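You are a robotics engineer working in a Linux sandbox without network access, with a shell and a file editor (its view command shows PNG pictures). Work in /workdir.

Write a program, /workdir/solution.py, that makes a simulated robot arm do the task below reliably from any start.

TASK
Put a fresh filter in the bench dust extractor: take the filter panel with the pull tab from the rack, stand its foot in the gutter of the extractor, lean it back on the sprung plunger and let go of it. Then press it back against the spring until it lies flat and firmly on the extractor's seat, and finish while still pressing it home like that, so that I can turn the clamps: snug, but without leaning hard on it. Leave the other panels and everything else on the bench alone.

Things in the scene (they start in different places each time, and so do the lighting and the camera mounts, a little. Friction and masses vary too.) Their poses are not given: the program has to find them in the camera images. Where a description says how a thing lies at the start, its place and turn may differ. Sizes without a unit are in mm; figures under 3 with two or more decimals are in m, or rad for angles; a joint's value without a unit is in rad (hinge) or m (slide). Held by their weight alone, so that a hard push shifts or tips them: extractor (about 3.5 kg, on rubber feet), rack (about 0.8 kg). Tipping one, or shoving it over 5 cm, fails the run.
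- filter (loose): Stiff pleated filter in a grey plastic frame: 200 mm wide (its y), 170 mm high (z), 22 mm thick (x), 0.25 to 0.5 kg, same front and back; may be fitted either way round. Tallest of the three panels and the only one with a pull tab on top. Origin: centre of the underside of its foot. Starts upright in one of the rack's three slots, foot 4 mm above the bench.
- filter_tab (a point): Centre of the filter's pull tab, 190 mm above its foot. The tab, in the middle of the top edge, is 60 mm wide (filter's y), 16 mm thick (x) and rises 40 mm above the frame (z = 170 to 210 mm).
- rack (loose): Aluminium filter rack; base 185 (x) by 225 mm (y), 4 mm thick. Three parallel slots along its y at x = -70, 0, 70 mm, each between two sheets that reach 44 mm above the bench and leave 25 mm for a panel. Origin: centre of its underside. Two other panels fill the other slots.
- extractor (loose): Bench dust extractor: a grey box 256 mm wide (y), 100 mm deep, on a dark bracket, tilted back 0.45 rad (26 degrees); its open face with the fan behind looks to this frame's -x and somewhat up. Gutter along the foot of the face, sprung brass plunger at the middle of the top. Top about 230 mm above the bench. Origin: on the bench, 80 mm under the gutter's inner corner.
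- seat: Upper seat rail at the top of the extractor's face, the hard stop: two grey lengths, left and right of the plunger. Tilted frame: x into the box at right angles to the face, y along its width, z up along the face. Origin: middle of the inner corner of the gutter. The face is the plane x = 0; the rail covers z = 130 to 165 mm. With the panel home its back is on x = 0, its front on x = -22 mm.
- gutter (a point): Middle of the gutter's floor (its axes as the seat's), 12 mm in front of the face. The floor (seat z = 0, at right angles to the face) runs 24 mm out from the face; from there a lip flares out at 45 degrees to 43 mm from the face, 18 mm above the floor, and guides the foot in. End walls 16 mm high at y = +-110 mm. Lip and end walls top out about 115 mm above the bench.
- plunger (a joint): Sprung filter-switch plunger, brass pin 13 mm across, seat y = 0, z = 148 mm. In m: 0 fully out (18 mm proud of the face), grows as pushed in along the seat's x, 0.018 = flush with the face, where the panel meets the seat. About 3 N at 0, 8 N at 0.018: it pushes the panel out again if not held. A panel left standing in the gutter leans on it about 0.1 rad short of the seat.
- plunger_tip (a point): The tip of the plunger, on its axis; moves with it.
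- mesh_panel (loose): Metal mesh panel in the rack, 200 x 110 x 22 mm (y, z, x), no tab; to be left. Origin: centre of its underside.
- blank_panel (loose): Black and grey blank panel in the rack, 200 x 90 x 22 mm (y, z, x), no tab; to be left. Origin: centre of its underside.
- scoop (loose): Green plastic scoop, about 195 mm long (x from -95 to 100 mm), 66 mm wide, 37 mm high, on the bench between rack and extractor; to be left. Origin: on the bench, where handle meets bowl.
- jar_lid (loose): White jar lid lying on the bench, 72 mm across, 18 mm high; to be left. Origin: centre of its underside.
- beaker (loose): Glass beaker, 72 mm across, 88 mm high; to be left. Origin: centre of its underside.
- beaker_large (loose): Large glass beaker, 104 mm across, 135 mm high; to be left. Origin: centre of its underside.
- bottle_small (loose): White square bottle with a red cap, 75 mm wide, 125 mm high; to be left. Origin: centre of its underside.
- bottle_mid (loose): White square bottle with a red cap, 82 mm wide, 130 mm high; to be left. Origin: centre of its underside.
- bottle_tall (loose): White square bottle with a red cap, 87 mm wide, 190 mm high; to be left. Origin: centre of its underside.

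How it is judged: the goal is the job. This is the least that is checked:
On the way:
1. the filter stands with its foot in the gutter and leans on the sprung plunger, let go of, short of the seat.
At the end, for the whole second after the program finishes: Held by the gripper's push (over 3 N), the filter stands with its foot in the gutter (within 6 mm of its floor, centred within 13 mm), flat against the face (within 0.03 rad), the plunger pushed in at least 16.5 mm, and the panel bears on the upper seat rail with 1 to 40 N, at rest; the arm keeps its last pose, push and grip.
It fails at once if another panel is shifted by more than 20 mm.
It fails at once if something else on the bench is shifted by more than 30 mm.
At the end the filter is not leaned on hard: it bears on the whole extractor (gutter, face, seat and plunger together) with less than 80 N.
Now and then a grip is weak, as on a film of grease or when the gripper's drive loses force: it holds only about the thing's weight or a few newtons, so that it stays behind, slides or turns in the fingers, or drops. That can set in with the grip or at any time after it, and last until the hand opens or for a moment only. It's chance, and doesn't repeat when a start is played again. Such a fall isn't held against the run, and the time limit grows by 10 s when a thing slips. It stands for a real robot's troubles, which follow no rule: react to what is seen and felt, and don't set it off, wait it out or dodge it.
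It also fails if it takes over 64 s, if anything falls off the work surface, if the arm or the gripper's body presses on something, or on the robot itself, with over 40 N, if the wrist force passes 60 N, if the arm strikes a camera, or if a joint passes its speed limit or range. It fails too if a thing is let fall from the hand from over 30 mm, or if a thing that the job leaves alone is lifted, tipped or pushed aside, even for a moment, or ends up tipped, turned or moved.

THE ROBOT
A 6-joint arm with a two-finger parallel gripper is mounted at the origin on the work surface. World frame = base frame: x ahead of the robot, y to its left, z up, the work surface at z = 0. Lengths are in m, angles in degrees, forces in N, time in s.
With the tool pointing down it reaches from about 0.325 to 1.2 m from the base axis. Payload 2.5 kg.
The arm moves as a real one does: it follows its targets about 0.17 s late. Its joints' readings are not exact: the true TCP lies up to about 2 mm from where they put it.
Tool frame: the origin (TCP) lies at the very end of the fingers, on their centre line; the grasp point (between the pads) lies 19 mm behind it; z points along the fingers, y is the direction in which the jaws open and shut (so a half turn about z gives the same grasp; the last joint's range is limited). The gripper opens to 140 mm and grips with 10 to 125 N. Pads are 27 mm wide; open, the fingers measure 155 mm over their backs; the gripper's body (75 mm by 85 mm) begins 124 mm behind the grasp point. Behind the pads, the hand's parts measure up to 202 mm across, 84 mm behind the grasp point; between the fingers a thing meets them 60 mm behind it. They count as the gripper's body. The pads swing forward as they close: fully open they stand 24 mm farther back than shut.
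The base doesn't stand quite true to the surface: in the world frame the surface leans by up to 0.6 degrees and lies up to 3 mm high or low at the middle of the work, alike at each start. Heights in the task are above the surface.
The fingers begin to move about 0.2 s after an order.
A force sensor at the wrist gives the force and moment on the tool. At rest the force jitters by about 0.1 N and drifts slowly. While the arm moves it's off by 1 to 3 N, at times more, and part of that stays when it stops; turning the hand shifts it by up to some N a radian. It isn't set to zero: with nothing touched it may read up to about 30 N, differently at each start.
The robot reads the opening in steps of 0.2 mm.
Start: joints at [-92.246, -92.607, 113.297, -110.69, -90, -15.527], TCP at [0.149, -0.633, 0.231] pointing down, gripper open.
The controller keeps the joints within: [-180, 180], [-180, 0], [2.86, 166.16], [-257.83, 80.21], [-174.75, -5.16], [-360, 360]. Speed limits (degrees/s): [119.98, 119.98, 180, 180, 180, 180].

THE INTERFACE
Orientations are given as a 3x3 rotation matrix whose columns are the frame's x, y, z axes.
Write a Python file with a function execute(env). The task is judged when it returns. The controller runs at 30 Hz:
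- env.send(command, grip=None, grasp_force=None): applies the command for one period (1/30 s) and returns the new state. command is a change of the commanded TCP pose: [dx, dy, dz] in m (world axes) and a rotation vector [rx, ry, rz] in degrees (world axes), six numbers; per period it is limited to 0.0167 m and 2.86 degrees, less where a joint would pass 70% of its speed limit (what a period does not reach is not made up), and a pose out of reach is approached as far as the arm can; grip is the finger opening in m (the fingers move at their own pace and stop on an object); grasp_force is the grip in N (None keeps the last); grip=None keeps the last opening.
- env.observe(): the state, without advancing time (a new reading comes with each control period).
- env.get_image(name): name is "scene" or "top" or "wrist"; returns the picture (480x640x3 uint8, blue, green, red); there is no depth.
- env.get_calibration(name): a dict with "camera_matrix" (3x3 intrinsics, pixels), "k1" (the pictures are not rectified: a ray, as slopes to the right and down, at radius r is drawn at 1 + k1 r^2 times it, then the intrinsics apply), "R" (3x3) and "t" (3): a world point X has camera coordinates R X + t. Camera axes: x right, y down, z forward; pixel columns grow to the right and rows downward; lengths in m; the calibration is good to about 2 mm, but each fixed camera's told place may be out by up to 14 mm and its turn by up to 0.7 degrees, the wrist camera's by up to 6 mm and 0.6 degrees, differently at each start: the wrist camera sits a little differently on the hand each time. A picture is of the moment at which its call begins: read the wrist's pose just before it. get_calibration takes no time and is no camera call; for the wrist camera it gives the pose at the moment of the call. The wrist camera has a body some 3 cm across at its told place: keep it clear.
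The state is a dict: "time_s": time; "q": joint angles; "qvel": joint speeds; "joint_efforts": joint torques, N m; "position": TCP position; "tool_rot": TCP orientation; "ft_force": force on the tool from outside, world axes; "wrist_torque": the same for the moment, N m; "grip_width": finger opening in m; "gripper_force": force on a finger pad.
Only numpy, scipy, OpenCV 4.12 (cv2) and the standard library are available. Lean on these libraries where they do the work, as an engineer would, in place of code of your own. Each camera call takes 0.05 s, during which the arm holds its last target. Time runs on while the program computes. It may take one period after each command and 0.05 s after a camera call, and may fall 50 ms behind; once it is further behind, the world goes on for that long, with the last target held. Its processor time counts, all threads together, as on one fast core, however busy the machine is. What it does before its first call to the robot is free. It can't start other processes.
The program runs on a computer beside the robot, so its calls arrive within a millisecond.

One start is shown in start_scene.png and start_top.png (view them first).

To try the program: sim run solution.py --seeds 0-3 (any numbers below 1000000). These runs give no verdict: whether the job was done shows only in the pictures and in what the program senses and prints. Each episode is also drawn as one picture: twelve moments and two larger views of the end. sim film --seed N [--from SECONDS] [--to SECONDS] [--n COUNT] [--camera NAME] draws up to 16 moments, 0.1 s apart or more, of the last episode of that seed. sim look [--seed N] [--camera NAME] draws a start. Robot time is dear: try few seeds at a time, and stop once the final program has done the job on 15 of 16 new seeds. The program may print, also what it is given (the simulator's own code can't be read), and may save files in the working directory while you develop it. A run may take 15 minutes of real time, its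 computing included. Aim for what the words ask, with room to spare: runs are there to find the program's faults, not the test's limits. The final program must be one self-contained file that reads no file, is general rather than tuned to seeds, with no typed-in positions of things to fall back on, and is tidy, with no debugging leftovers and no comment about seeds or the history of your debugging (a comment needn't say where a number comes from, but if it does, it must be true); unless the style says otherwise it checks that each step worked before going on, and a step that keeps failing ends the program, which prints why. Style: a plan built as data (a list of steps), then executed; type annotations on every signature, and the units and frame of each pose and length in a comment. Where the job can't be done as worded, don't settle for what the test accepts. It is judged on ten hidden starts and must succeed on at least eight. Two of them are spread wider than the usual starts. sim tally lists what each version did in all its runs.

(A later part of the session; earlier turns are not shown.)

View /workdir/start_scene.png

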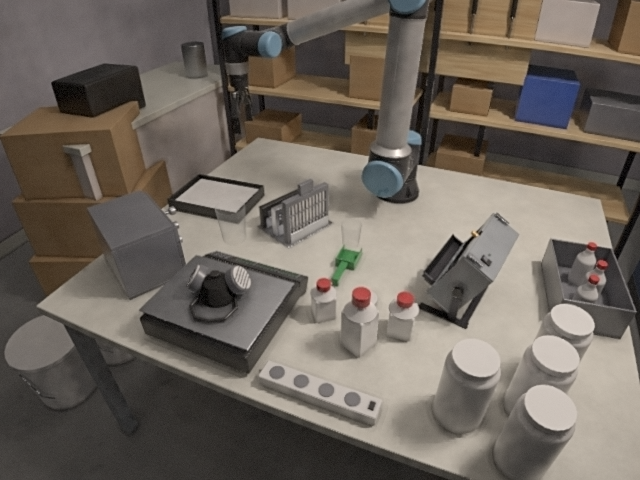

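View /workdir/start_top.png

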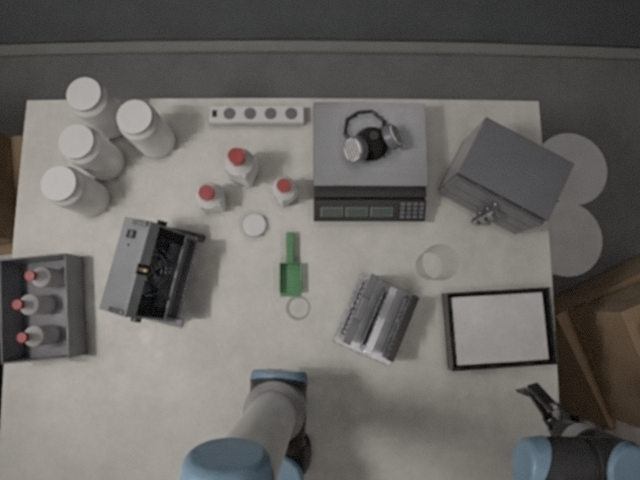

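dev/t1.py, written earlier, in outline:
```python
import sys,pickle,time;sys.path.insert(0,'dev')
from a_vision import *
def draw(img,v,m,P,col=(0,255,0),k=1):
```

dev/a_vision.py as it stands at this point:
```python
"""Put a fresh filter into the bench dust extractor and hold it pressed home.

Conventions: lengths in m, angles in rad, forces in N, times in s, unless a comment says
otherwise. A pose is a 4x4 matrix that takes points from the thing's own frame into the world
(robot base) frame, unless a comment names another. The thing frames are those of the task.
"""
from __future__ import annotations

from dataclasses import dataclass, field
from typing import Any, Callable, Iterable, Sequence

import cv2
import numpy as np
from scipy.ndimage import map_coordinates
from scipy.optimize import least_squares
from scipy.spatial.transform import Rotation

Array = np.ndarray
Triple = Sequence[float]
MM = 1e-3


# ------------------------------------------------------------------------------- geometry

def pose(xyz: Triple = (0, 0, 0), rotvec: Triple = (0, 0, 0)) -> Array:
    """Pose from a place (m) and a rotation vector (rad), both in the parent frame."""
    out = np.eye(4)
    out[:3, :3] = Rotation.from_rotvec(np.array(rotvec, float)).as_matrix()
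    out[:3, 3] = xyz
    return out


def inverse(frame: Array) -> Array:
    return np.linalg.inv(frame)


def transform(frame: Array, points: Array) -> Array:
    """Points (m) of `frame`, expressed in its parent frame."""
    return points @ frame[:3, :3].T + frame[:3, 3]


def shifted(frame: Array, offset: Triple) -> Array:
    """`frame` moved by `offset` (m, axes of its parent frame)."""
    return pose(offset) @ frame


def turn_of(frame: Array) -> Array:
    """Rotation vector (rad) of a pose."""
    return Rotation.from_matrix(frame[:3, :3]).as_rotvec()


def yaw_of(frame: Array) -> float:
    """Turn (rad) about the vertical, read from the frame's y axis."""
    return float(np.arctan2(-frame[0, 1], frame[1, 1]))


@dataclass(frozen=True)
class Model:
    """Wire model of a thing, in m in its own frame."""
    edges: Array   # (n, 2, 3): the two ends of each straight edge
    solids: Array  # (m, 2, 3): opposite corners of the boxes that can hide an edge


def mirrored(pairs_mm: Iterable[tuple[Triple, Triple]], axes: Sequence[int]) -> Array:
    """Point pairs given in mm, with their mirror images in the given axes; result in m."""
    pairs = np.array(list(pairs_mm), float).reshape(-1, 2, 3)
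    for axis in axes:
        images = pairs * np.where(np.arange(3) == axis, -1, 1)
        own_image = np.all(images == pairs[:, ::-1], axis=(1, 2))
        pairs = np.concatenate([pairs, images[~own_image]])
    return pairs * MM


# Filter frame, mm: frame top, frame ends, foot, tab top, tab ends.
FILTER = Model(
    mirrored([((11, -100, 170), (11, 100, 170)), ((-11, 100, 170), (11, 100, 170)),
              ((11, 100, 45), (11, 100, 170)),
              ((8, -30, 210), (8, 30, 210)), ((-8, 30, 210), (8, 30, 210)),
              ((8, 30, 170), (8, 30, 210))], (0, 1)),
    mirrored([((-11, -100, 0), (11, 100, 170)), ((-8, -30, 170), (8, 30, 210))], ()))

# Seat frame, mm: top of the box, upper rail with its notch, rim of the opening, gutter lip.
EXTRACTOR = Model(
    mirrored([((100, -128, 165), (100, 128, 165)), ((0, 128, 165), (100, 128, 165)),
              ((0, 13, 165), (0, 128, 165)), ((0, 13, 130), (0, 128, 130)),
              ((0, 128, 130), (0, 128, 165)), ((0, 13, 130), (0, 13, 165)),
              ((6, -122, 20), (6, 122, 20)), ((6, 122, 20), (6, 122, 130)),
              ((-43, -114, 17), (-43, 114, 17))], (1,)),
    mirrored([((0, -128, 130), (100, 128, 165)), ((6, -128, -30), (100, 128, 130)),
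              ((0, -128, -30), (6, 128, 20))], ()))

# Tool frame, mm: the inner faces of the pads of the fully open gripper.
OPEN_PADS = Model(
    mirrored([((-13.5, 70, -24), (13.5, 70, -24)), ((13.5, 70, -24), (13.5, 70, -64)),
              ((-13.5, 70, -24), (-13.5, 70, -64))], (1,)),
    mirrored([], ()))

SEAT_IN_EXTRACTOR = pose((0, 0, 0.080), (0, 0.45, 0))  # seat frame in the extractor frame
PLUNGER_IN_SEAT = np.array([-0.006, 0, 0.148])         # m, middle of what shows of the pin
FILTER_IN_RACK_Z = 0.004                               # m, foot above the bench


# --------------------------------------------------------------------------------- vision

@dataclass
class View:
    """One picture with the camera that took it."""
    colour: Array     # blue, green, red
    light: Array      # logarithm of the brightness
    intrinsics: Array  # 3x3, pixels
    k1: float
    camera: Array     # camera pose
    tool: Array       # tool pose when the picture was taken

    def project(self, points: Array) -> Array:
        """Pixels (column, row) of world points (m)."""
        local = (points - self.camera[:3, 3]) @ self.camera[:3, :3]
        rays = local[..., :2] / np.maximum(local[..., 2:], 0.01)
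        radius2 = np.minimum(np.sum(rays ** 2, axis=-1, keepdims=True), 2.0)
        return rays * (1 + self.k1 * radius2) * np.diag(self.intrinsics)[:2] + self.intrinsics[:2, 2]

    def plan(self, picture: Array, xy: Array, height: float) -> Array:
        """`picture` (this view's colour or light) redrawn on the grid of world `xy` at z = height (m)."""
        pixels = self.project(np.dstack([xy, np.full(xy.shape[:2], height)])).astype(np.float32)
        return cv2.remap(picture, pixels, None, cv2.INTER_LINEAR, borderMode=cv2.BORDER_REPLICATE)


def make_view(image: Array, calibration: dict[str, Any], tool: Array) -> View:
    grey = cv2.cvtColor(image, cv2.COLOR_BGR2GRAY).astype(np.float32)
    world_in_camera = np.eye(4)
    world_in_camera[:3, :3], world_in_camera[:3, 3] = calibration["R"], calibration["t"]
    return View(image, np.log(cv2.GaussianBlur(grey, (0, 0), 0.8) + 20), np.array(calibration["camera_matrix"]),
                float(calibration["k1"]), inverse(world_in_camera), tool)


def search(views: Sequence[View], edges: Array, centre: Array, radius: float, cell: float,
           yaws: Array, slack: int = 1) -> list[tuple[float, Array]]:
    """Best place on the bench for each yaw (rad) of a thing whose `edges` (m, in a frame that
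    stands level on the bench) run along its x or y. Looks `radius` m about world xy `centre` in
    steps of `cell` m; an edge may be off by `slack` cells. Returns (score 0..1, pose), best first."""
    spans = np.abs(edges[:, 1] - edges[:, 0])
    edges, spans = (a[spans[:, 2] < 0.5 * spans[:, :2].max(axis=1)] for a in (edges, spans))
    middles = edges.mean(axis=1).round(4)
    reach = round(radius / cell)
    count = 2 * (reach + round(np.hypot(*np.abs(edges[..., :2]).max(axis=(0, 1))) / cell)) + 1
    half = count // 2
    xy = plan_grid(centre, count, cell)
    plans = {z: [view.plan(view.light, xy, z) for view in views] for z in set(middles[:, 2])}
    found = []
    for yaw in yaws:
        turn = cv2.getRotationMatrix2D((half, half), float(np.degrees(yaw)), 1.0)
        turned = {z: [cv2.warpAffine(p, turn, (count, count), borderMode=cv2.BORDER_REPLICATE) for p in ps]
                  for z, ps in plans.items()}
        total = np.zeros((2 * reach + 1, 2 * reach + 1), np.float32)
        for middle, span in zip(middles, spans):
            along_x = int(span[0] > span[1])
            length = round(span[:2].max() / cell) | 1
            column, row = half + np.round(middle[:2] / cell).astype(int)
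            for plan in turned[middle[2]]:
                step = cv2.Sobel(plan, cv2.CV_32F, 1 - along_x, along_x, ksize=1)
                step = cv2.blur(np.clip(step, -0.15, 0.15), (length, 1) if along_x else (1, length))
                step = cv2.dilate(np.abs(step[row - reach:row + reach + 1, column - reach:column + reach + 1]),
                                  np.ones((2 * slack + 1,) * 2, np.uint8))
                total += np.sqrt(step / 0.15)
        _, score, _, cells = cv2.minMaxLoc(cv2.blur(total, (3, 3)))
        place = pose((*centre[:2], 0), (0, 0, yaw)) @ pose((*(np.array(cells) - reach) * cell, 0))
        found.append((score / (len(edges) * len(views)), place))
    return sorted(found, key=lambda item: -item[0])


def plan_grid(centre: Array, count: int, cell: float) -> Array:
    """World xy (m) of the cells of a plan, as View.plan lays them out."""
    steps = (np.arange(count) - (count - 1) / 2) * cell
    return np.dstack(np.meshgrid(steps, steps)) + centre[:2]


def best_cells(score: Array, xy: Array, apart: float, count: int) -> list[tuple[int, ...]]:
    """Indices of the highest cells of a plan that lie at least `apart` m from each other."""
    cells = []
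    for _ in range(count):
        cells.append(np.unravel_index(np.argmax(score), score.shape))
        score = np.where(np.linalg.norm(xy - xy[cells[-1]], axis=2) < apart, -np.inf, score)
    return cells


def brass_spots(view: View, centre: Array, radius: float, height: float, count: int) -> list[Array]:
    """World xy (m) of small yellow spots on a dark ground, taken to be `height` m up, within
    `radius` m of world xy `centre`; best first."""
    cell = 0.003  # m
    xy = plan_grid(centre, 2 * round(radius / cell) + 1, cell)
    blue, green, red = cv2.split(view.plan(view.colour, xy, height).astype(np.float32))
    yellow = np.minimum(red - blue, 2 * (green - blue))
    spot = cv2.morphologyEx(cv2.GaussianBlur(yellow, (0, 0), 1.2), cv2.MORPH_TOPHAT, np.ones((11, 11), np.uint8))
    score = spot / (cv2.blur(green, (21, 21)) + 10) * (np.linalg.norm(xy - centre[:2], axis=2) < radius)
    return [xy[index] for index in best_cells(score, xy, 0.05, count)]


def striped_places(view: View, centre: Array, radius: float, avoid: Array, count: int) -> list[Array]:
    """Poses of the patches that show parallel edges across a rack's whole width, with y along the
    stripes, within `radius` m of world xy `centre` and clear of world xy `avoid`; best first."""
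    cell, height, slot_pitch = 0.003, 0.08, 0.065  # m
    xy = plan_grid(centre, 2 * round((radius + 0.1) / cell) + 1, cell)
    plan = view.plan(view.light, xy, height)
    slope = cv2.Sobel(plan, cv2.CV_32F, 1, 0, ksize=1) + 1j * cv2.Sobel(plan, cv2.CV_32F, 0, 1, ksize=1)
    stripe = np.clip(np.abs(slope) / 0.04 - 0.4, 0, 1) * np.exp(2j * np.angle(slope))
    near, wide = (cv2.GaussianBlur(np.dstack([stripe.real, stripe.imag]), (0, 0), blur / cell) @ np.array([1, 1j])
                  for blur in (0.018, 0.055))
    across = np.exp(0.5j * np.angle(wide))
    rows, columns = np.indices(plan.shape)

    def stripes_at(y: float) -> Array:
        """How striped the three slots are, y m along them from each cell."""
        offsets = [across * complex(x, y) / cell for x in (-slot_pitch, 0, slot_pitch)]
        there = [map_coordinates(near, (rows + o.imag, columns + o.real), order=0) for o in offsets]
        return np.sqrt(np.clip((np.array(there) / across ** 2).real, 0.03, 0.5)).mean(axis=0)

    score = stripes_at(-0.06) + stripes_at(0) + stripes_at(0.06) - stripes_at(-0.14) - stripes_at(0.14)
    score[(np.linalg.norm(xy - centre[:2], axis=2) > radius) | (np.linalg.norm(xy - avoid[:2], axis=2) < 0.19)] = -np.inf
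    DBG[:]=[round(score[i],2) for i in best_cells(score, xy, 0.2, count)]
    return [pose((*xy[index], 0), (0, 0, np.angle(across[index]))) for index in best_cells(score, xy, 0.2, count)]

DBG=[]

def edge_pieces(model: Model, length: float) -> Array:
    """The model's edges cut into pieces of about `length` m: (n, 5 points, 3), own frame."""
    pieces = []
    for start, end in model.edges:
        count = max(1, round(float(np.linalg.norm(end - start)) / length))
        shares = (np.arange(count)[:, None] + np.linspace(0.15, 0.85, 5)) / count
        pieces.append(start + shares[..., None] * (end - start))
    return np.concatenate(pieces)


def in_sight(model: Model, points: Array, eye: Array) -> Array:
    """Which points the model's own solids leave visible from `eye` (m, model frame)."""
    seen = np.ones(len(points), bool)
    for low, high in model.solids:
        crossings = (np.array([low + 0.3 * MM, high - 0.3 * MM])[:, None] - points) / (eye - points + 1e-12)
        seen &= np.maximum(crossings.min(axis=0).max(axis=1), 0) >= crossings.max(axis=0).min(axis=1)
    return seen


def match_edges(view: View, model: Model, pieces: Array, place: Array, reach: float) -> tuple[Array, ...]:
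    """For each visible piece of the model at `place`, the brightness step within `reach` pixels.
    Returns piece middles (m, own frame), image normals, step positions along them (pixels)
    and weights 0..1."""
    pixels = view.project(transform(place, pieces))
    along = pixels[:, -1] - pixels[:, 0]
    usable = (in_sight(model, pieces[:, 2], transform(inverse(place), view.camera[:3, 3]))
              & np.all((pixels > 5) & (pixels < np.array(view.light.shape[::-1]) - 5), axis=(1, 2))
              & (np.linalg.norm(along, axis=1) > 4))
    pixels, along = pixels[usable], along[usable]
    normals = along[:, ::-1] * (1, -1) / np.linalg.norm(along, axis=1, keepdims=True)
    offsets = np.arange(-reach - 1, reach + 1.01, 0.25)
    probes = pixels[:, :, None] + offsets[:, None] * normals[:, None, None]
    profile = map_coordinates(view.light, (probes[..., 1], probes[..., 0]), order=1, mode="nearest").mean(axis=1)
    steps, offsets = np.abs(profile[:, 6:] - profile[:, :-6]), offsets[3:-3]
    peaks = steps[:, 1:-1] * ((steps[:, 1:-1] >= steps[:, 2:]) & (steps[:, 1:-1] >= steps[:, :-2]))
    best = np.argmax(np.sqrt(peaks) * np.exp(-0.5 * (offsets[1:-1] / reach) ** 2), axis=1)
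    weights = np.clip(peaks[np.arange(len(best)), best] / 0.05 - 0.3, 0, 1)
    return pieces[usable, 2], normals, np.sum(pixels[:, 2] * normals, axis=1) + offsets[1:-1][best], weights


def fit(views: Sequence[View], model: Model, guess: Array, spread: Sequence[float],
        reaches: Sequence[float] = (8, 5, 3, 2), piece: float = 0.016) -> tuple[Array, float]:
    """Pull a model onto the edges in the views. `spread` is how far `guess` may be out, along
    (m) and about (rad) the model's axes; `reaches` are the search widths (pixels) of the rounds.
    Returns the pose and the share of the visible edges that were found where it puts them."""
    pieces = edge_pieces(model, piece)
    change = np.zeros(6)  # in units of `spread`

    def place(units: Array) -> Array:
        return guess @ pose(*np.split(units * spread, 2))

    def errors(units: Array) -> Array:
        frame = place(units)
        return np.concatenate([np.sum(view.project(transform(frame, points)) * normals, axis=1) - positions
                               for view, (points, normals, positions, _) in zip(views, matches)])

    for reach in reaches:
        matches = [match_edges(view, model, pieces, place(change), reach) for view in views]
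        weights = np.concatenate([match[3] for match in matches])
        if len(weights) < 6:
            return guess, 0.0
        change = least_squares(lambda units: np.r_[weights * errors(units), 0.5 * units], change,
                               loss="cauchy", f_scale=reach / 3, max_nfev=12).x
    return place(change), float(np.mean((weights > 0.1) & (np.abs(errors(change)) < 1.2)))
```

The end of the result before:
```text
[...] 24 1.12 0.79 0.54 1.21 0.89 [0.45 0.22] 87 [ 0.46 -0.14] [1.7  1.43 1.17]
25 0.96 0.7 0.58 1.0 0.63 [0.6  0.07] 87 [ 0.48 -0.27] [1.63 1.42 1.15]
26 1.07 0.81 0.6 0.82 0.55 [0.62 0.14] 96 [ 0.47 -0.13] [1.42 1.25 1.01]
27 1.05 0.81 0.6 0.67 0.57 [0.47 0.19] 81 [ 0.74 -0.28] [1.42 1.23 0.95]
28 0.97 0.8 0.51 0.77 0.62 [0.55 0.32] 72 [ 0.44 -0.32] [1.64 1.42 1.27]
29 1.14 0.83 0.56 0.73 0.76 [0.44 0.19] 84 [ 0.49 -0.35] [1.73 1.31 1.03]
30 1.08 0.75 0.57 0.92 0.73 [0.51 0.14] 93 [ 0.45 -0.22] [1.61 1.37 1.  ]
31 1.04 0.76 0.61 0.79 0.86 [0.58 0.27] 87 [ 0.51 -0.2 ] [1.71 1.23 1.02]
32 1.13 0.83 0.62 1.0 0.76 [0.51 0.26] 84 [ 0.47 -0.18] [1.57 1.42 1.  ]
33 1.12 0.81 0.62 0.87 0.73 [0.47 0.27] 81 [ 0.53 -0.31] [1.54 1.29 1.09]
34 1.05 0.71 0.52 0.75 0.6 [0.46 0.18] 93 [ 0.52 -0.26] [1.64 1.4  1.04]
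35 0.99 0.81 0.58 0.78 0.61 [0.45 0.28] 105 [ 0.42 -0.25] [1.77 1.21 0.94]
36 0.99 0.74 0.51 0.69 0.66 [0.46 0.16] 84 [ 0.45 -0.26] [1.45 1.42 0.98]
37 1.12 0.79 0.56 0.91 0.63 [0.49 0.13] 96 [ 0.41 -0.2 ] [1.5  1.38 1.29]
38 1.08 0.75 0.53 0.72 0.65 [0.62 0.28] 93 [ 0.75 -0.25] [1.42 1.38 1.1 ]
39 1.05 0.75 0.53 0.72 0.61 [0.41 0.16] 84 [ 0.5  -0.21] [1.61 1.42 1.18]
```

```bash
cd /workdir; cat > dev/t2.py <<'E'
from t1 import *
np.set_printoptions(precision=1,suppress=True,linewidth=150)
def T(st): P=np.eye(4);P[:3,:3]=st['tool_rot'];P[:3,3]=st['position'];return P
V=[make_view(x[3],x[2],T(x[1])) for x in s]
def show(P): return f"{P[:3,3]*1000} {Rotation.from_matrix(P[:3,:3]).as_euler('ZYX',degrees=True).round(2).tolist()}"
import copy
def inhand(v): w=copy.copy(v);w.camera=inverse(v.tool)@v.camera;return w
for v in V[2:]:
    P,q=fit([inhand(v)],OPEN_PADS,np.eye(4),[.004]*3+[.005]*3,(14,8,4,2),.01);print(show(P),q)
P,q=fit([inhand(v) for v in V[2:4]],OPEN_PADS,np.eye(4),[.004]*3+[.005]*3,(14,8,4,2),.01);print(show(P),q)
im=cv2.resize(V[2].colour,None,fx=3,fy=3);draw(im,inhand(V[2]),OPEN_PADS,P,k=3);o=[im[700:1200]]
for corr in (0,1):
  if corr:
    for v in V[2:]: v.camera=v.tool@inverse(P)@inverse(v.tool)@v.camera
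  for ids in ([3,4],[2,3],[2,4],[5,6],[2],[2,3,4,5,6]):
    t=time.time();vs=[V[i] for i in ids]
    f=search(vs,transform(pose((0,0,.004)),FILTER.edges),np.array([.44,-.22]),.12,.002,np.radians(np.arange(60,90,1.5)))
    t1=time.time();F,q=fit(vs,FILTER,f[0][1]@pose((0,0,.004)),[.005,.005,.004,.01,.03,.03]);print(ids,round(f[0][0],2),f[0][1][:2,3]*1000,show(F@pose((0,0,.19))),round(q,2),round(t1-t,2),round(time.time()-t1,2))
  for ids in ([7,8],[8,9],[7,9],[10,11],[8],[7,8,9,10,11]):
    t=time.time();vs=[V[i] for i in ids]
    f=search(vs,transform(SEAT_IN_EXTRACTOR,EXTRACTOR.edges),np.array([.52,.27]),.04,.002,np.radians(np.arange(66,80,1)))
    t1=time.time();E,q=fit(vs,EXTRACTOR,f[0][1]@SEAT_IN_EXTRACTOR,[.005,.005,.005,.008,.008,.02]);print(ids,round(f[0][0],2),show(E),round(q,2),round(t1-t,2),round(time.time()-t1,2))
r=[]
for i,m,X in ((3,FILTER,F),(4,FILTER,F),(8,EXTRACTOR,E),(7,EXTRACTOR,E)):
    im=cv2.resize(V[i].colour,None,fx=3,fy=3);draw(im,V[i],m,X,k=3);r.append(im[300:1200,480:1440])
cv2.imwrite('m.png',np.vstack(o+[np.hstack(r[:2]),np.hstack(r[2:])]))
E
python3 dev/t2.py
```

View /workdir/m.png

```text
[-0.7  1.8 -2.7] [-0.27, -0.0, 0.29] 0.8636363636363636
[-0.8  1.7 -2.9] [-0.26, -0.07, 0.23] 0.7727272727272727
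[-0.7  1.7 -2.5] [-0.44, 0.01, 0.04] 0.8181818181818182
[-0.7  1.8 -2.8] [-0.21, -0.25, 0.11] 0.8636363636363636
[-0.7  1.7 -2.6] [-0.16, -0.09, 0.48] 0.8636363636363636
[-0.2  1.6 -2.5] [-0.25, -0.13, 0.98] 0.8181818181818182
[ 0.4  1.5 -3. ] [-0.26, -0.14, 0.21] 0.8181818181818182
[-1.8  1.8 -3.1] [-0.07, -2.37, 0.34] 0.9545454545454546
[-0.8  1.8 -3. ] [-0.07, -0.06, 1.66] 0.7727272727272727
[-0.4  1.6 -2.4] [-0.44, -0.15, 0.73] 0.8636363636363636
[-0.8  1.7 -2.8] [-0.27, -0.12, 0.32] 0.7954545454545454
[3, 4] 0.86 [ 442.1 -168.1] [ 440.4 -166.4  193. ] [73.24, -0.29, 0.16] 0.81 0.36 0.14
[2, 3] 0.84 [ 440.2 -167.5] [ 440.2 -167.3  193.5] [72.9, -0.84, 0.05] 0.79 0.39 0.14
[2, 4] 0.88 [ 440.2 -167.5] [ 439.  -166.8  191.4] [73.32, -0.36, 0.01] 0.85 0.38 0.12
[5, 6] 0.82 [ 440.2 -167.5] [ 438.2 -166.3  189.8] [72.73, -0.74, -1.72] 0.79 0.35 0.18
[2] 0.87 [ 440.2 -167.5] [ 438.5 -166.5  190. ] [73.14, -0.98, -0.3] 0.86 0.2 0.13
[2, 3, 4, 5, 6] 0.84 [ 440.2 -167.5] [ 439.4 -166.9  191.7] [73.2, -0.83, -0.39] 0.77 0.7 0.23
[7, 8] 0.89 [508.4 273.2  76.8] [74.12, 24.78, 0.69] 0.88 0.57 0.16
[8, 9] 0.86 [508.9 271.8  78.3] [74.38, 24.9, 0.66] 0.84 0.71 0.16
[7, 9] 0.87 [509.2 273.   77.4] [73.95, 24.79, 0.27] 0.85 0.72 0.15
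[10, 11] 0.83 [513.2 270.6  78.6] [73.92, 25.32, 0.75] 0.79 0.51 0.17
[8] 0.88 [508.2 272.   78.4] [74.57, 24.9, 1.02] 0.87 0.26 0.07
[7, 8, 9, 10, 11] 0.85 [508.4 272.6  77.9] [74.1, 24.95, 0.63] 0.8 1.37 0.22
[3, 4] 0.85 [ 444.  -168.7] [ 442.8 -166.2  192.1] [72.85, 0.81, 0.34] 0.68 0.3 0.14
[2, 3] 0.84 [ 444.  -168.7] [ 442.  -167.1  193.2] [72.47, -1.04, -0.07] 0.79 0.35 0.15
[2, 4] 0.87 [ 442.8 -166.2] [ 441.  -166.6  190.3] [73.14, 0.22, -0.19] 0.82 0.28 0.12
[5, 6] 0.82 [ 443.3 -166.7] [ 439.3 -165.6  186.3] [72.27, -0.1, -3.07] 0.74 0.36 0.15
[2] 0.87 [ 443.3 -166.7] [ 440.  -165.7  186.7] [72.89, -0.7, -0.31] 0.86 0.15 0.06
[2, 3, 4, 5, 6] 0.84 [ 442.1 -168.1] [ 441.6 -166.7  190.6] [72.96, -0.43, -0.47] 0.68 0.82 0.22
[7, 8] 0.88 [509.5 273.2  76.4] [73.99, 25.17, 0.79] 0.85 0.5 0.12
[8, 9] 0.86 [510.5 272.5  77.8] [73.88, 25.08, 0.46] 0.88 0.64 0.09
[7, 9] 0.87 [510.7 272.7  77.8] [73.91, 25.09, 0.42] 0.81 0.62 0.15
[10, 11] 0.83 [511.3 271.1  78.8] [73.79, 25.66, 0.62] 0.82 0.65 0.21
[8] 0.88 [509.5 273.3  76.1] [74.28, 25.2, 1.02] 0.89 0.34 0.1
[7, 8, 9, 10, 11] 0.84 [509.9 272.   78.1] [73.7, 25.46, 0.44] 0.86 1.46 0.29
```

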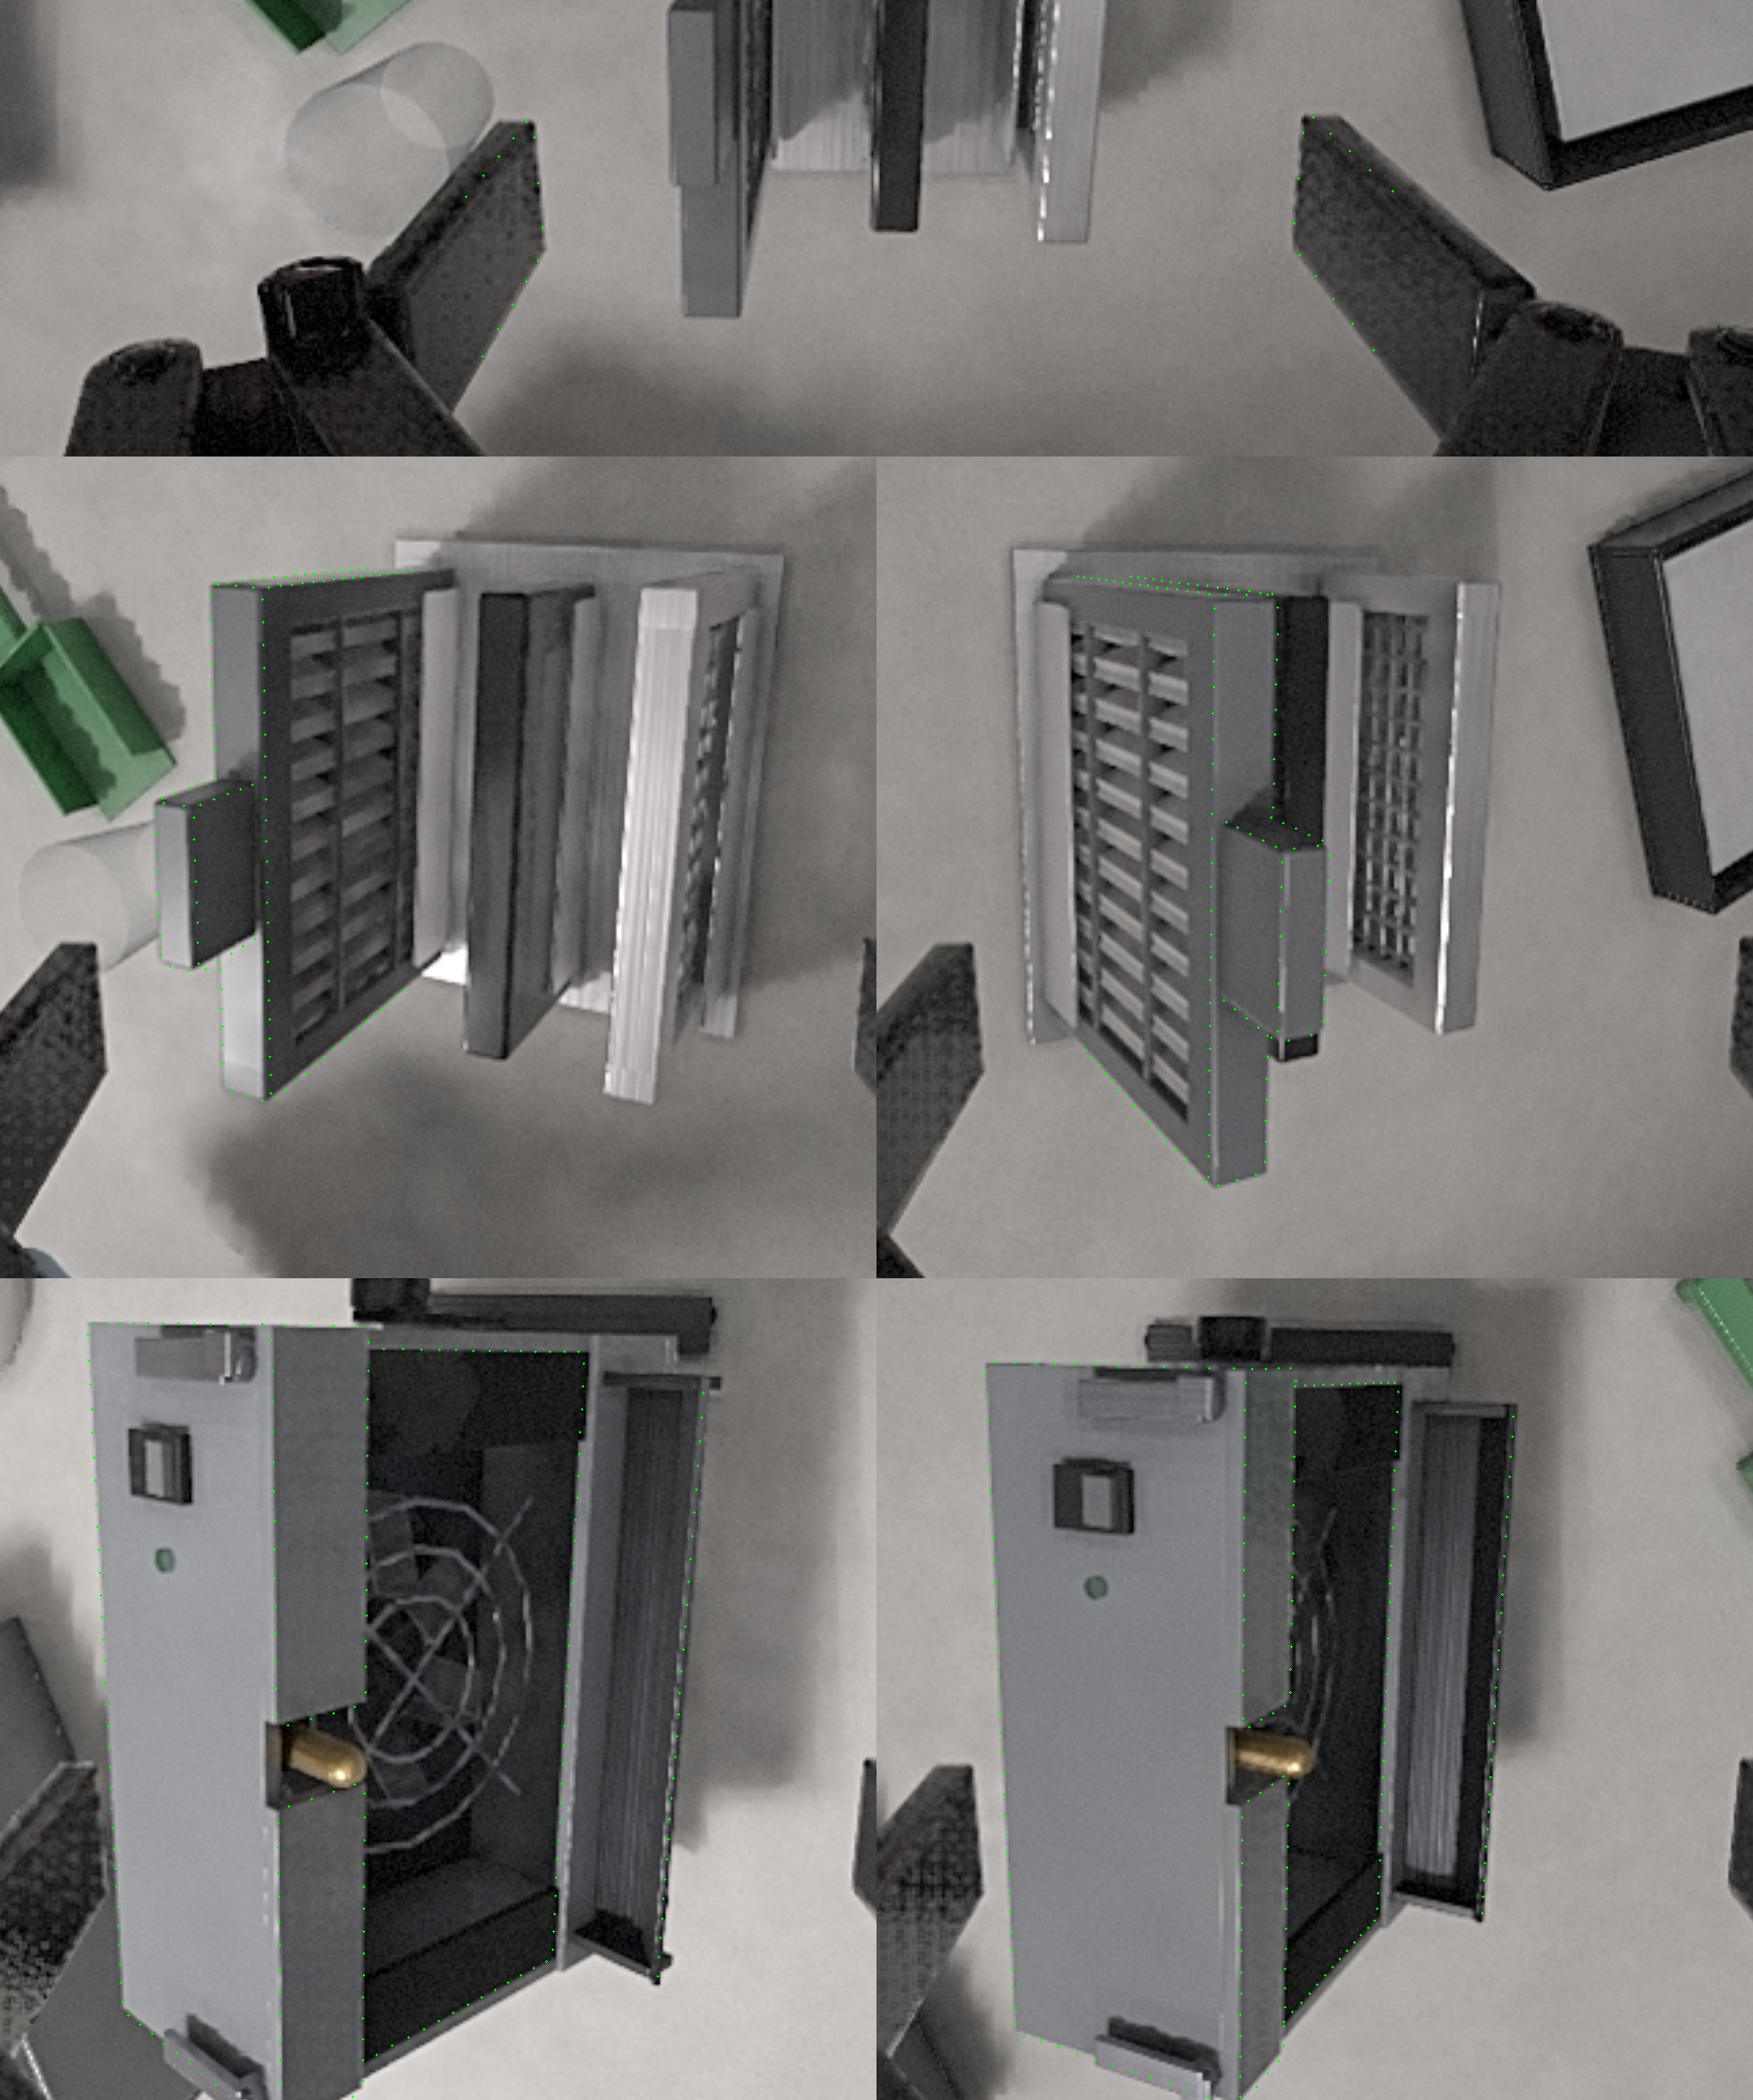

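```bash
cd /workdir; python3 - <<'E'
s=open('dev/a_vision.py').read()
s=s.replace("    DBG[:]=[round(score[i],2) for i in best_cells(score, xy, 0.2, count)]\n","").replace("\nDBG=[]\n","")
s=s.replace("    score[(np.linalg.norm(xy - centre","    score -= 1.5 * np.maximum(np.linalg.norm(xy, axis=2) - 0.6, 0)  # of two alike, the nearer first\n    score[(np.linalg.norm(xy - centre")
s=s.replace("from dataclasses import dataclass, field","from dataclasses import dataclass, field, replace")
s=s.replace('''# Tool frame, mm: the inner faces of the pads of the fully open gripper.''','# Tool frame, mm: outline of the pads of the fully open gripper, as the wrist camera sees them.')
s=s.replace("((13.5, 70, -24), (13.5, 70, -64))","((13.5, 77.5, -24), (13.5, 77.5, -64))")
s=s.replace('''    profile = map_coordinates(view.light, (probes[..., 1], probes[..., 0]), order=1, mode="nearest").mean(axis=1)
''','''    profile = np.exp(map_coordinates(view.light, (probes[..., 1], probes[..., 0]), order=1, mode="nearest"))
    profile = profile.mean(axis=1) / profile.mean(axis=(1, 2))[:, None]
''')
s=s[:s.index('def fit(')]+'''@dataclass
class Sighting:
    """A thing in some views: where it is thought to be, and how far that may be out."""
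    views: Sequence[View]
    model: Model
    place: Array             # pose of the model
    spread: Sequence[float]  # along (m) and about (rad) the model's x, y, z
    support: float = 0.0     # share of the visible edges that a fit found where it puts them


def fit(sightings: Sequence[Sighting], reaches: Sequence[float] = (8, 5, 3, 2),
        mount_spread: Sequence[float] = (0,) * 6) -> Array:
    """Pull the models onto the edges in their views, updating each `place` and `support`.
    `reaches` are the search widths (pixels) of the rounds. The camera may move on its mount by
    about `mount_spread` (m, rad); returns that move as a pose in the camera's own frame."""
    pieces = [edge_pieces(sighting.model, 0.014) for sighting in sightings]
    spreads = np.array([sighting.spread for sighting in sightings] + [mount_spread], float)
    free = spreads > 0
    change = np.zeros(free.sum())  # in units of the spreads

    def arrange(units: Array) -> tuple[list[tuple[int, View]], list[Array], Array]:
        steps = np.zeros(spreads.shape)
        steps[free] = units * spreads[free]
        *moves, mount = (pose(step[:3], step[3:]) for step in steps)
        return ([(i, view.remounted(mount)) for i, sighting in enumerate(sightings) for view in sighting.views],
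                [sighting.place @ move for sighting, move in zip(sightings, moves)], mount)

    def errors(units: Array) -> Array:
        views, places, _ = arrange(units)
        return np.concatenate([np.sum(view.project(transform(places[i], points)) * normals, axis=1) - positions
                               for (i, view), (points, normals, positions, _) in zip(views, matches)])

    for reach in reaches:
        views, places, _ = arrange(change)
        matches = [match_edges(view, sightings[i].model, pieces[i], places[i], reach) for i, view in views]
        weights = np.concatenate([match[3] for match in matches])
        change = least_squares(lambda units: np.r_[weights * errors(units), 0.5 * units], change,
                               loss="cauchy", f_scale=reach / 3, max_nfev=8).x
    views, places, mount = arrange(change)
    owners = np.concatenate([np.full(len(match[3]), i) for (i, _), match in zip(views, matches)])
    found = (weights > 0.1) & (np.abs(errors(change)) < 1.5)
    for i, sighting in enumerate(sightings):
        sighting.place, sighting.support = places[i], found[owners == i].sum() / max(np.sum(owners == i), 10)
    return mount


def find_extractor(view: View) -> tuple[float, Array]:
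    """Score and rough pose of the seat, from a view of the whole bench."""
    plunger = transform(SEAT_IN_EXTRACTOR, PLUNGER_IN_SEAT)
    seat_under_plunger = shifted(SEAT_IN_EXTRACTOR, (-plunger[0], 0, 0))
    lid_and_opening = np.array([[(x, y, z) for y in np.linspace(-0.1, 0.1, 12)]
                                for x, z in ((0.05, 0.165), (0, 0.075))])  # m, seat frame
    best = (0.0, np.eye(4))
    for spot in brass_spots(view, WORK_CENTRE, WORK_RADIUS, plunger[2], 3):
        for score, place in search([view], transform(seat_under_plunger, EXTRACTOR.edges), spot,
                                   0.012, 0.004, np.radians(np.arange(0, 360, 3))):
            seat = place @ seat_under_plunger
            pixels = view.project(transform(seat, lid_and_opening))
            lid, opening = map_coordinates(view.light, (pixels[..., 1], pixels[..., 0]), order=1).mean(axis=1)
            best = max(best, (score + 0.3 * float(np.clip(lid - opening, -0.5, 0.5)), seat), key=lambda b: b[0])
        if best[0] > 0.85:
            break
    return best
'''
s=s.replace('''    def plan(self''','''    def remounted(self, move: Array) -> View:
        """This view with the camera moved by `move` (pose in the camera's frame)."""
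        return replace(self, camera=self.camera @ move)

    def from_tool(self) -> View:
        """This view with the tool frame in place of the world frame."""
        return replace(self, camera=inverse(self.tool) @ self.camera, tool=np.eye(4))

    def plan(self''')
s=s.replace("FILTER_IN_RACK_Z = 0.004                               # m, foot above the bench\n","""FILTER_IN_RACK = pose((0, 0, 0.004))                   # filter frame above its spot on the bench
WORK_CENTRE, WORK_RADIUS = np.array([0.55, 0.0]), 0.55  # m, world xy: the arm's reach ahead of it
""")
open('dev/a_vision.py','w').write(s)
E
cat > dev/b_control.py <<'E'


# ------------------------------------------------------------------------------------ arm

PERIOD = 1 / 30      # s
OPEN = 0.140         # m, finger opening
GRIP_FORCE = 80.0    # N


class StepFailed(Exception):
    """A step did not have its effect; `resume` names the step to go on from (None: the same)."""

    def __init__(self, reason: str, resume: str | None = None) -> None:
        super().__init__(reason)
        self.resume = resume


class Arm:
    """Moves the TCP and reads the sensors."""

    def __init__(self, env: Any) -> None:
        self.env = env
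        self.state = env.observe()
        self.target = self.tool       # commanded TCP pose
        self.mount = np.eye(4)        # true pose of the wrist camera in its told frame

    @property
    def tool(self) -> Array:
        """Measured TCP pose."""
        out = np.eye(4)
        out[:3, :3], out[:3, 3] = self.state["tool_rot"], self.state["position"]
        return out

    @property
    def force(self) -> Array:
        """Wrist force (N, world axes), not zeroed."""
        return np.array(self.state["ft_force"])

    @property
    def width(self) -> float:
        """Finger opening (m)."""
        return float(self.state["grip_width"])

    def send(self, target: Array, grip: float | None = None) -> None:
        """One control period towards TCP pose `target` and finger opening `grip` (m)."""
        command = np.r_[target[:3, 3] - self.target[:3, 3], np.degrees(turn_of(target @ inverse(self.target)))]
        self.state = self.env.send(command, grip=grip, grasp_force=GRIP_FORCE)
        self.target = target

    def rest(self, seconds: float) -> Array:
        """Hold the target; returns the mean force (N, world axes) of the last 0.15 s."""
        forces = []
        for _ in range(round(seconds / PERIOD)):
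            self.send(self.target)
            forces.append(self.force)
        return np.mean(forces[-5:], axis=0)

    def settle(self) -> None:
        """Wait until the arm has caught up with its target."""
        for count in range(30):
            self.send(self.target)
            if count > 5 and np.abs(self.state["qvel"]).max() < 0.4:
                break

    def glide(self, goal: Array, speed: float = 0.25, stop: Callable[[], bool] | None = None) -> bool:
        """Straight, smooth move to TCP pose `goal` at a mean `speed` (m/s), turning at up to
        2.8 rad per metre of it. Returns False if `stop` ended it early."""
        start = self.target
        shift, turn = goal[:3, 3] - start[:3, 3], turn_of(goal @ inverse(start))
        seconds = max(np.linalg.norm(shift), np.linalg.norm(turn) / 2.8) / speed + 0.25
        for share in np.linspace(0, 1, int(seconds / PERIOD) + 2)[1:]:
            share = share * share * (3 - 2 * share)
            step = pose(rotvec=turn * share) @ start
            step[:3, 3] = start[:3, 3] + shift * share
            self.send(step)
            if stop is not None and stop():
                return False
        return True

    def move(self, goal: Array, speed: float = 0.25) -> None:
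        """Go to TCP pose `goal` through free space and make up what the controller cut short."""
        for _ in range(3):
            self.glide(goal, speed)
            self.settle()
            miss = inverse(goal) @ self.tool
            if np.linalg.norm(miss[:3, 3]) < 1 * MM and np.linalg.norm(turn_of(miss)) < 0.005:
                return
            self.target, speed = self.tool, speed / 2
        raise StepFailed("the arm cannot reach the pose it needs")

    def set_fingers(self, opening: float) -> None:
        """Move the fingers towards `opening` (m) and wait until they stop."""
        widths = []
        while len(widths) < 12 or (np.ptp(widths[-4:]) > 0.3 * MM and len(widths) < 75):
            self.send(self.target, opening)
            widths.append(self.width)

    def look(self, name: str = "wrist") -> View:
        self.state = self.env.observe()
        calibration = self.env.get_calibration(name)
        view = make_view(self.env.get_image(name), calibration, self.tool)
        return view.remounted(self.mount) if name == "wrist" else view

    def viewpoint(self, frame: Array, point: Triple, tilt: float, distance: float) -> Array:
        """TCP pose that shows the wrist camera `point` (m, in `frame`) from `distance` m, a little
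        above the picture's middle, with the tool tilted by `tilt` as in `pointing`."""
        calibration = self.env.get_calibration("wrist")
        eye = transform(inverse(self.tool), -np.array(calibration["R"]).T @ calibration["t"])
        sight = eye + distance * np.array([-0.15, 0, 0.99])  # m, tool frame
        return pointing(frame, point, tilt) @ pose(-sight)


def pointing(frame: Array, point: Triple, tilt: float) -> Array:
    """TCP pose at `point` (m, in `frame`) with the jaws across the frame's y and the camera on the
    side away from the base; it points along the frame's -z, tilted `tilt` rad towards its +x."""
    side = 1.0 if frame[0, 1] > 0 else -1.0
    down = np.array([[0, side, 0, 0], [side, 0, 0, 0], [0, 0, -1, 0], [0, 0, 0, 1]])
    return frame @ pose(point, (0, -tilt, 0)) @ down


def levelled(frame: Array) -> Array:
    """Pose at the place of `frame` and with its yaw, but with z straight up."""
    return pose(frame[:3, 3], (0, 0, yaw_of(frame)))


def at_height(frame: Array, height: float) -> Array:
    """`frame` moved up or down to world z = `height` (m)."""
    return shifted(frame, (0, 0, height - frame[2, 3]))
E
cat > dev/c_job.py <<'E'


# ------------------------------------------------------------------------------------ job

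TRAVEL_HEIGHT = 0.33    # m, world z of the empty TCP between stations
CARRY_HEIGHT = 0.21     # m, world z of the filter's foot between stations
GRASP_HEIGHT = 0.176    # m, TCP above the filter's foot: the pads cover most of the tab
ENTRY_LEAN = 0.22       # rad short of the seat while the foot goes in, clear of the plunger
REST_LEAN = 0.118       # rad short of the seat with the filter leaning on the plunger
PUSH_HEIGHT = 0.130     # m, seat z of the TCP while pressing: the fingers bear over the rail
PUSH_TILT = 1.05        # rad between the tool and the seat's -z while pressing
GOOD_SUPPORT = 0.6      # share of a model's edges that must be found to believe a fit


@dataclass
class Job:
    """What is known so far."""
    arm: Arm
    racks: list[Array] = field(default_factory=list)   # rough poses still to be looked at
    seat: Array = field(default_factory=lambda: np.eye(4))    # pose of the seat
    filter: Sighting | None = None                            # the filter where it was last seen
    held: Array = field(default_factory=lambda: np.eye(4))    # filter pose in the tool frame


def pads(views: Sequence[View]) -> Sighting:
    """The open pads in wrist views; they tie the camera to the tool."""
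    return Sighting([view.from_tool() for view in views], OPEN_PADS, np.eye(4), (0.7 * MM, 0, 1 * MM, 0, 0, 0))


def standing(seat: Array, lean: float, x: float = -0.012, z: float = 0.0) -> Array:
    """Filter pose `lean` rad short of the seat, with the middle of its foot at seat x (m) and the
    foot's lowest edge z m above the gutter's floor."""
    return seat @ pose((x, 0, z + 0.011 * np.sin(lean)), (0, -lean, 0))


def holding(job: Job, place: Array) -> Array:
    """TCP pose that puts the held filter at pose `place`, whichever way round it is held."""
    options = [place @ pose(rotvec=(0, 0, turn)) @ inverse(job.held) for turn in (0, np.pi)]
    return max(options, key=lambda tool: tool[0, 0])


def survey_bench(job: Job) -> None:
    view = job.arm.look("top")
    score, job.seat = find_extractor(view)
    if score < 0.75:
        raise StepFailed("no extractor in the top picture")
    job.racks = striped_places(view, WORK_CENTRE, WORK_RADIUS - 0.1, transform(job.seat, np.array([0.03, 0, 0.08])), 3)


def locate_filter(job: Job) -> None:
    arm, rack = job.arm, job.racks.pop(0)
    arm.glide(at_height(arm.target, max(arm.target[2, 3], TRAVEL_HEIGHT)))
    goals = [arm.viewpoint(rack, (0, 0, 0.15), tilt, 0.43) for tilt in (-0.3, 0.3)]
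    views = []
    for goal in sorted(goals, key=lambda g: np.linalg.norm(g[:3, 3] - arm.target[:3, 3])):
        arm.move(goal)
        views.append(arm.look())
    _, spot = search(views, transform(FILTER_IN_RACK, FILTER.edges), rack[:2, 3], 0.13, 0.0025,
                     yaw_of(rack) + np.radians(np.arange(-12, 13, 1.5)))[0]
    job.filter = Sighting(views, FILTER, spot @ FILTER_IN_RACK, (4 * MM, 4 * MM, 3 * MM, 0.006, 0.02, 0.03))
    fit([job.filter])
    print("filter", _, job.filter.support) #D
    if job.filter.support < GOOD_SUPPORT:
        raise StepFailed("no filter where the rack seemed to be")


def locate_seat(job: Job) -> None:
    arm, views = job.arm, []
    for tilt in (0.55, 0.0):
        arm.move(arm.viewpoint(levelled(job.seat), (0.06, 0, 0.09), tilt, 0.40))
        views.append(arm.look())
    base = job.seat @ inverse(SEAT_IN_EXTRACTOR)
    _, base = search(views, transform(SEAT_IN_EXTRACTOR, EXTRACTOR.edges), base[:2, 3], 0.05, 0.0025,
                     yaw_of(base) + np.radians(np.arange(-6, 6.1, 1)))[0]
    extractor = Sighting(views, EXTRACTOR, base @ SEAT_IN_EXTRACTOR, (4 * MM,) * 3 + (0.005, 0.005, 0.02))
    fit([extractor], (8, 5))
    hand = pads([*job.filter.views, *views])
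    mount = fit([extractor, job.filter, hand], (12, 6, 3, 2), (3 * MM,) * 3 + (0.005,) * 3)
    print("seat", _, extractor.support, job.filter.support, hand.support, "mount", show(mount), "pads", show(hand.place)) #D
    print("  seat", show(extractor.place), "filter", show(job.filter.place)) #D
    if min(extractor.support, job.filter.support) < GOOD_SUPPORT:
        raise StepFailed("the extractor's edges do not match its model")
    arm.mount, job.seat = arm.mount @ mount, extractor.place
    job.filter.views = [view.remounted(mount) for view in job.filter.views]


def grasp_tab(job: Job) -> None:
    arm = job.arm
    arm.send(arm.target, 0.060)
    arm.move(pointing(job.filter.place, (0, 0, 0.29), 0))
    job.filter.views = [*job.filter.views, arm.look()]
    fit([job.filter], (5, 3, 2))
    print("  filter", show(job.filter.place), job.filter.support) #D
    free = arm.rest(0.1)
    arm.send(arm.target, 0.040)
    grasp = pointing(job.filter.place, (0, 0, GRASP_HEIGHT), 0)
    if not arm.glide(grasp, 0.1, lambda: np.linalg.norm(arm.force - free) > 10):
        arm.glide(arm.tool @ pose((0, 0, -0.08)))
        raise StepFailed("the fingers met something on the way to the tab")
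    arm.settle()
    arm.look() #D
    arm.set_fingers(0.0)
    job.held = inverse(arm.tool) @ job.filter.place
    arm.look() #D
    print("grip", arm.width, arm.state["gripper_force"], arm.force - free) #D


def lift_filter(job: Job) -> None:
    arm = job.arm
    arm.move(shifted(arm.target, (0, 0, 0.03)), 0.1)
    arm.look() #D
    arm.move(shifted(arm.target, (0, 0, CARRY_HEIGHT - 0.03)))
    arm.look() #D


def carry_filter(job: Job) -> None:
    arm = job.arm
    entry = standing(job.seat, ENTRY_LEAN, -0.032, 0.05)
    arm.glide(holding(job, at_height(entry, CARRY_HEIGHT)))
    arm.move(holding(job, entry), 0.15)
    arm.look(); arm.look("scene"); arm.look("top") #D


def stand_in_gutter(job: Job) -> None:
    arm = job.arm
    arm.move(holding(job, standing(job.seat, ENTRY_LEAN, -0.016, 0.008)), 0.08)
    free = arm.rest(0.2)
    up = job.seat[:3, 2]
    for _ in range(120):
        arm.send(shifted(arm.target, -up * 0.005 * PERIOD))
        if (arm.force - free) @ up > 5:
            break
    f = arm.rest(0.4) - free
    print("touch", show(inverse(job.seat) @ arm.tool @ job.held), f @ job.seat[:3, :3]) #D
    arm.look() #D


def lean_and_let_go(job: Job) -> None:
    arm = job.arm
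    foot = inverse(job.seat) @ arm.target @ job.held
    arm.glide(holding(job, standing(job.seat, REST_LEAN, foot[0, 3], foot[2, 3] - 0.011 * np.sin(ENTRY_LEAN) + 0.001)), 0.05)
    arm.settle()
    arm.look() #D
    arm.set_fingers(0.045)
    arm.glide(arm.target @ pose((0, 0, -0.07)), 0.15)
    arm.send(arm.target, 0.0)


def check_leaning(job: Job) -> None:
    arm = job.arm
    arm.move(arm.viewpoint(job.seat, (-0.03, 0, 0.12), PUSH_TILT, 0.33) @ pose((0.03, 0, 0)))
    s = Sighting([arm.look()], FILTER, standing(job.seat, REST_LEAN), (3 * MM, 6 * MM, 3 * MM, 0.01, 0.03, 0.01))
    fit([s], (12, 8, 4, 2))
    print("lean", show(inverse(job.seat) @ s.place), s.support) #D


def press_home(job: Job) -> None:
    arm = job.arm
    arm.move(pointing(job.seat, (-0.055, 0, PUSH_HEIGHT), PUSH_TILT), 0.15)
    free = arm.rest(0.3)
    inward = job.seat[:3, 0]
    for _ in range(400):
        x = transform(inverse(job.seat), arm.target[:3, 3])[0]
        arm.send(shifted(arm.target, inward * (0.008 if x < -0.034 else 0.002) * PERIOD))
        if (arm.force - free) @ inward < -18:
            break
    print("press", (arm.rest(1) - free) @ job.seat[:3, :3], show(inverse(job.seat) @ arm.tool)) #D
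    arm.look() #D


@dataclass(frozen=True)
class Step:
    name: str
    action: Callable[[Job], None]
    tries: int = 3


PLAN = [
    Step("survey the bench", survey_bench),
    Step("locate the filter", locate_filter),
    Step("locate the seat", locate_seat),
    Step("grasp the tab", grasp_tab),
    Step("lift the filter", lift_filter),
    Step("carry the filter", carry_filter),
    Step("stand it in the gutter", stand_in_gutter),
    Step("lean it and let go", lean_and_let_go),
    Step("check that it leans", check_leaning),
    Step("press it home", press_home),
]


def execute(env: Any) -> None:
    """Work through PLAN; a failed step is repeated or resumed as it asks, up to its tries."""
    job = Job(Arm(env))
    names = [step.name for step in PLAN]
    failures = dict.fromkeys(names, 0)
    index = 0
    while index < len(PLAN):
        step = PLAN[index]
        MARK(step.name, job) #D
        try:
            step.action(job)
            index += 1
        except StepFailed as failure:
            failures[step.name] += 1
            print(f"{job.arm.state['time_s']:.1f} s, could not {step.name}: {failure}")
            if failures[step.name] >= step.tries:
                print(f"Giving up: could not {step.name} in {step.tries} tries.")
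                return
            index = names.index(failure.resume or step.name)
E
cat > dev/d_rec.py <<'E'

import pickle, os, time
np.set_printoptions(precision=1,suppress=True,linewidth=170)
def show(P): return f"{P[:3,3]*1000} {Rotation.from_matrix(P[:3,:3]).as_euler('ZYX',degrees=True).round(2).tolist()}"
LOG={'st':[],'im':[],'mk':[]}
def MARK(n,job): LOG['mk'].append((n,job.arm.state['time_s'],job.seat.copy(),job.held.copy(),job.arm.mount.copy(),None if job.filter is None else job.filter.place.copy()))
class Rec:
    def __init__(s,e): s.e=e
    def observe(s): return s.e.observe()
    def get_calibration(s,n): return s.e.get_calibration(n)
    def send(s,c,grip=None,grasp_force=None):
        if 'TAMPER' in globals(): grip,grasp_force=TAMPER(s,grip,grasp_force)
        r=s.e.send(c,grip=grip,grasp_force=grasp_force);LOG['st'].append((r,c,grip));return r
    def get_image(s,n):
        st=s.e.observe();c=s.e.get_calibration(n);im=s.e.get_image(n);LOG['im'].append((n,st,c,im));return im
_execute=execute
def execute(env):
    try: _execute(Rec(env))
    finally:
        print('times',[(m[0].split()[0],round(m[1],1)) for m in LOG['mk']])
        name=f"data/r{int(time.time()*1000)%10**8}.pkl";pickle.dump(LOG,open(name,'wb'));print(name)
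E
cat > dev/build.sh <<'E'
cd /workdir
cat dev/a_vision.py dev/b_control.py dev/c_job.py dev/d_rec.py > dev/full.py
cat dev/a_vision.py dev/b_control.py dev/c_job.py | grep -v '#D$' > solution.py
E
sh dev/build.sh; time sim run dev/full.py --seeds 0
```

```text
seed 0: ran (40.28 s, 0.69 s of it while the program computed)
  peaks (forces smoothed over 0.04 s; joint_speed as a share of its limit): {'wrist_N': 24.73, 'joint_speed': 0.41}
  printed:
    filter 0.868058443069458 0.875
    seat 0.8781197335984972 0.9063829787234042 0.898876404494382 0.71875 mount [-1.9 -2.2  0.3] [0.46, 0.11, 0.24] pads [-0.3  0.  -1.1] [0.0, 0.0, 0.0]
      seat [512.7 271.5  79.4] [73.59, 25.54, 0.48] filter [ 445.5 -166.     2.9] [73.0, -0.15, 0.01]
      filter [ 445.5 -166.     2.6] [73.33, -0.19, -0.04] 0.9264705882352942
    grip 0.013511 78.6631178855896 [ 0.1 -0.8  3. ]
    touch [-15.4  -0.4  -0.8] [-0.01, -12.7, -0.05] [ 1.4  2.1 10.5]
    lean [-0.1 -1.6  2.2] [-0.12, -10.22, -0.39] 0.8125
    press [-21.7   7.3   9.5] [-24.6  -0.7 130.9] [-90.06, -0.09, -119.83]
    times [('survey', 0.0), ('locate', 0.0), ('locate', 5.0), ('grasp', 8.8), ('lift', 14.3), ('carry', 16.7), ('stand', 20.1), ('lean', 24.3), ('check', 26.9), ('press', 28.9)]
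    data/r21570733.pkl
seed 0 drawn, picture: /workdir/pics/film_3_0.png
1 run

real	1m56.329s
user	0m0.074s
sys	0m0.025s
```

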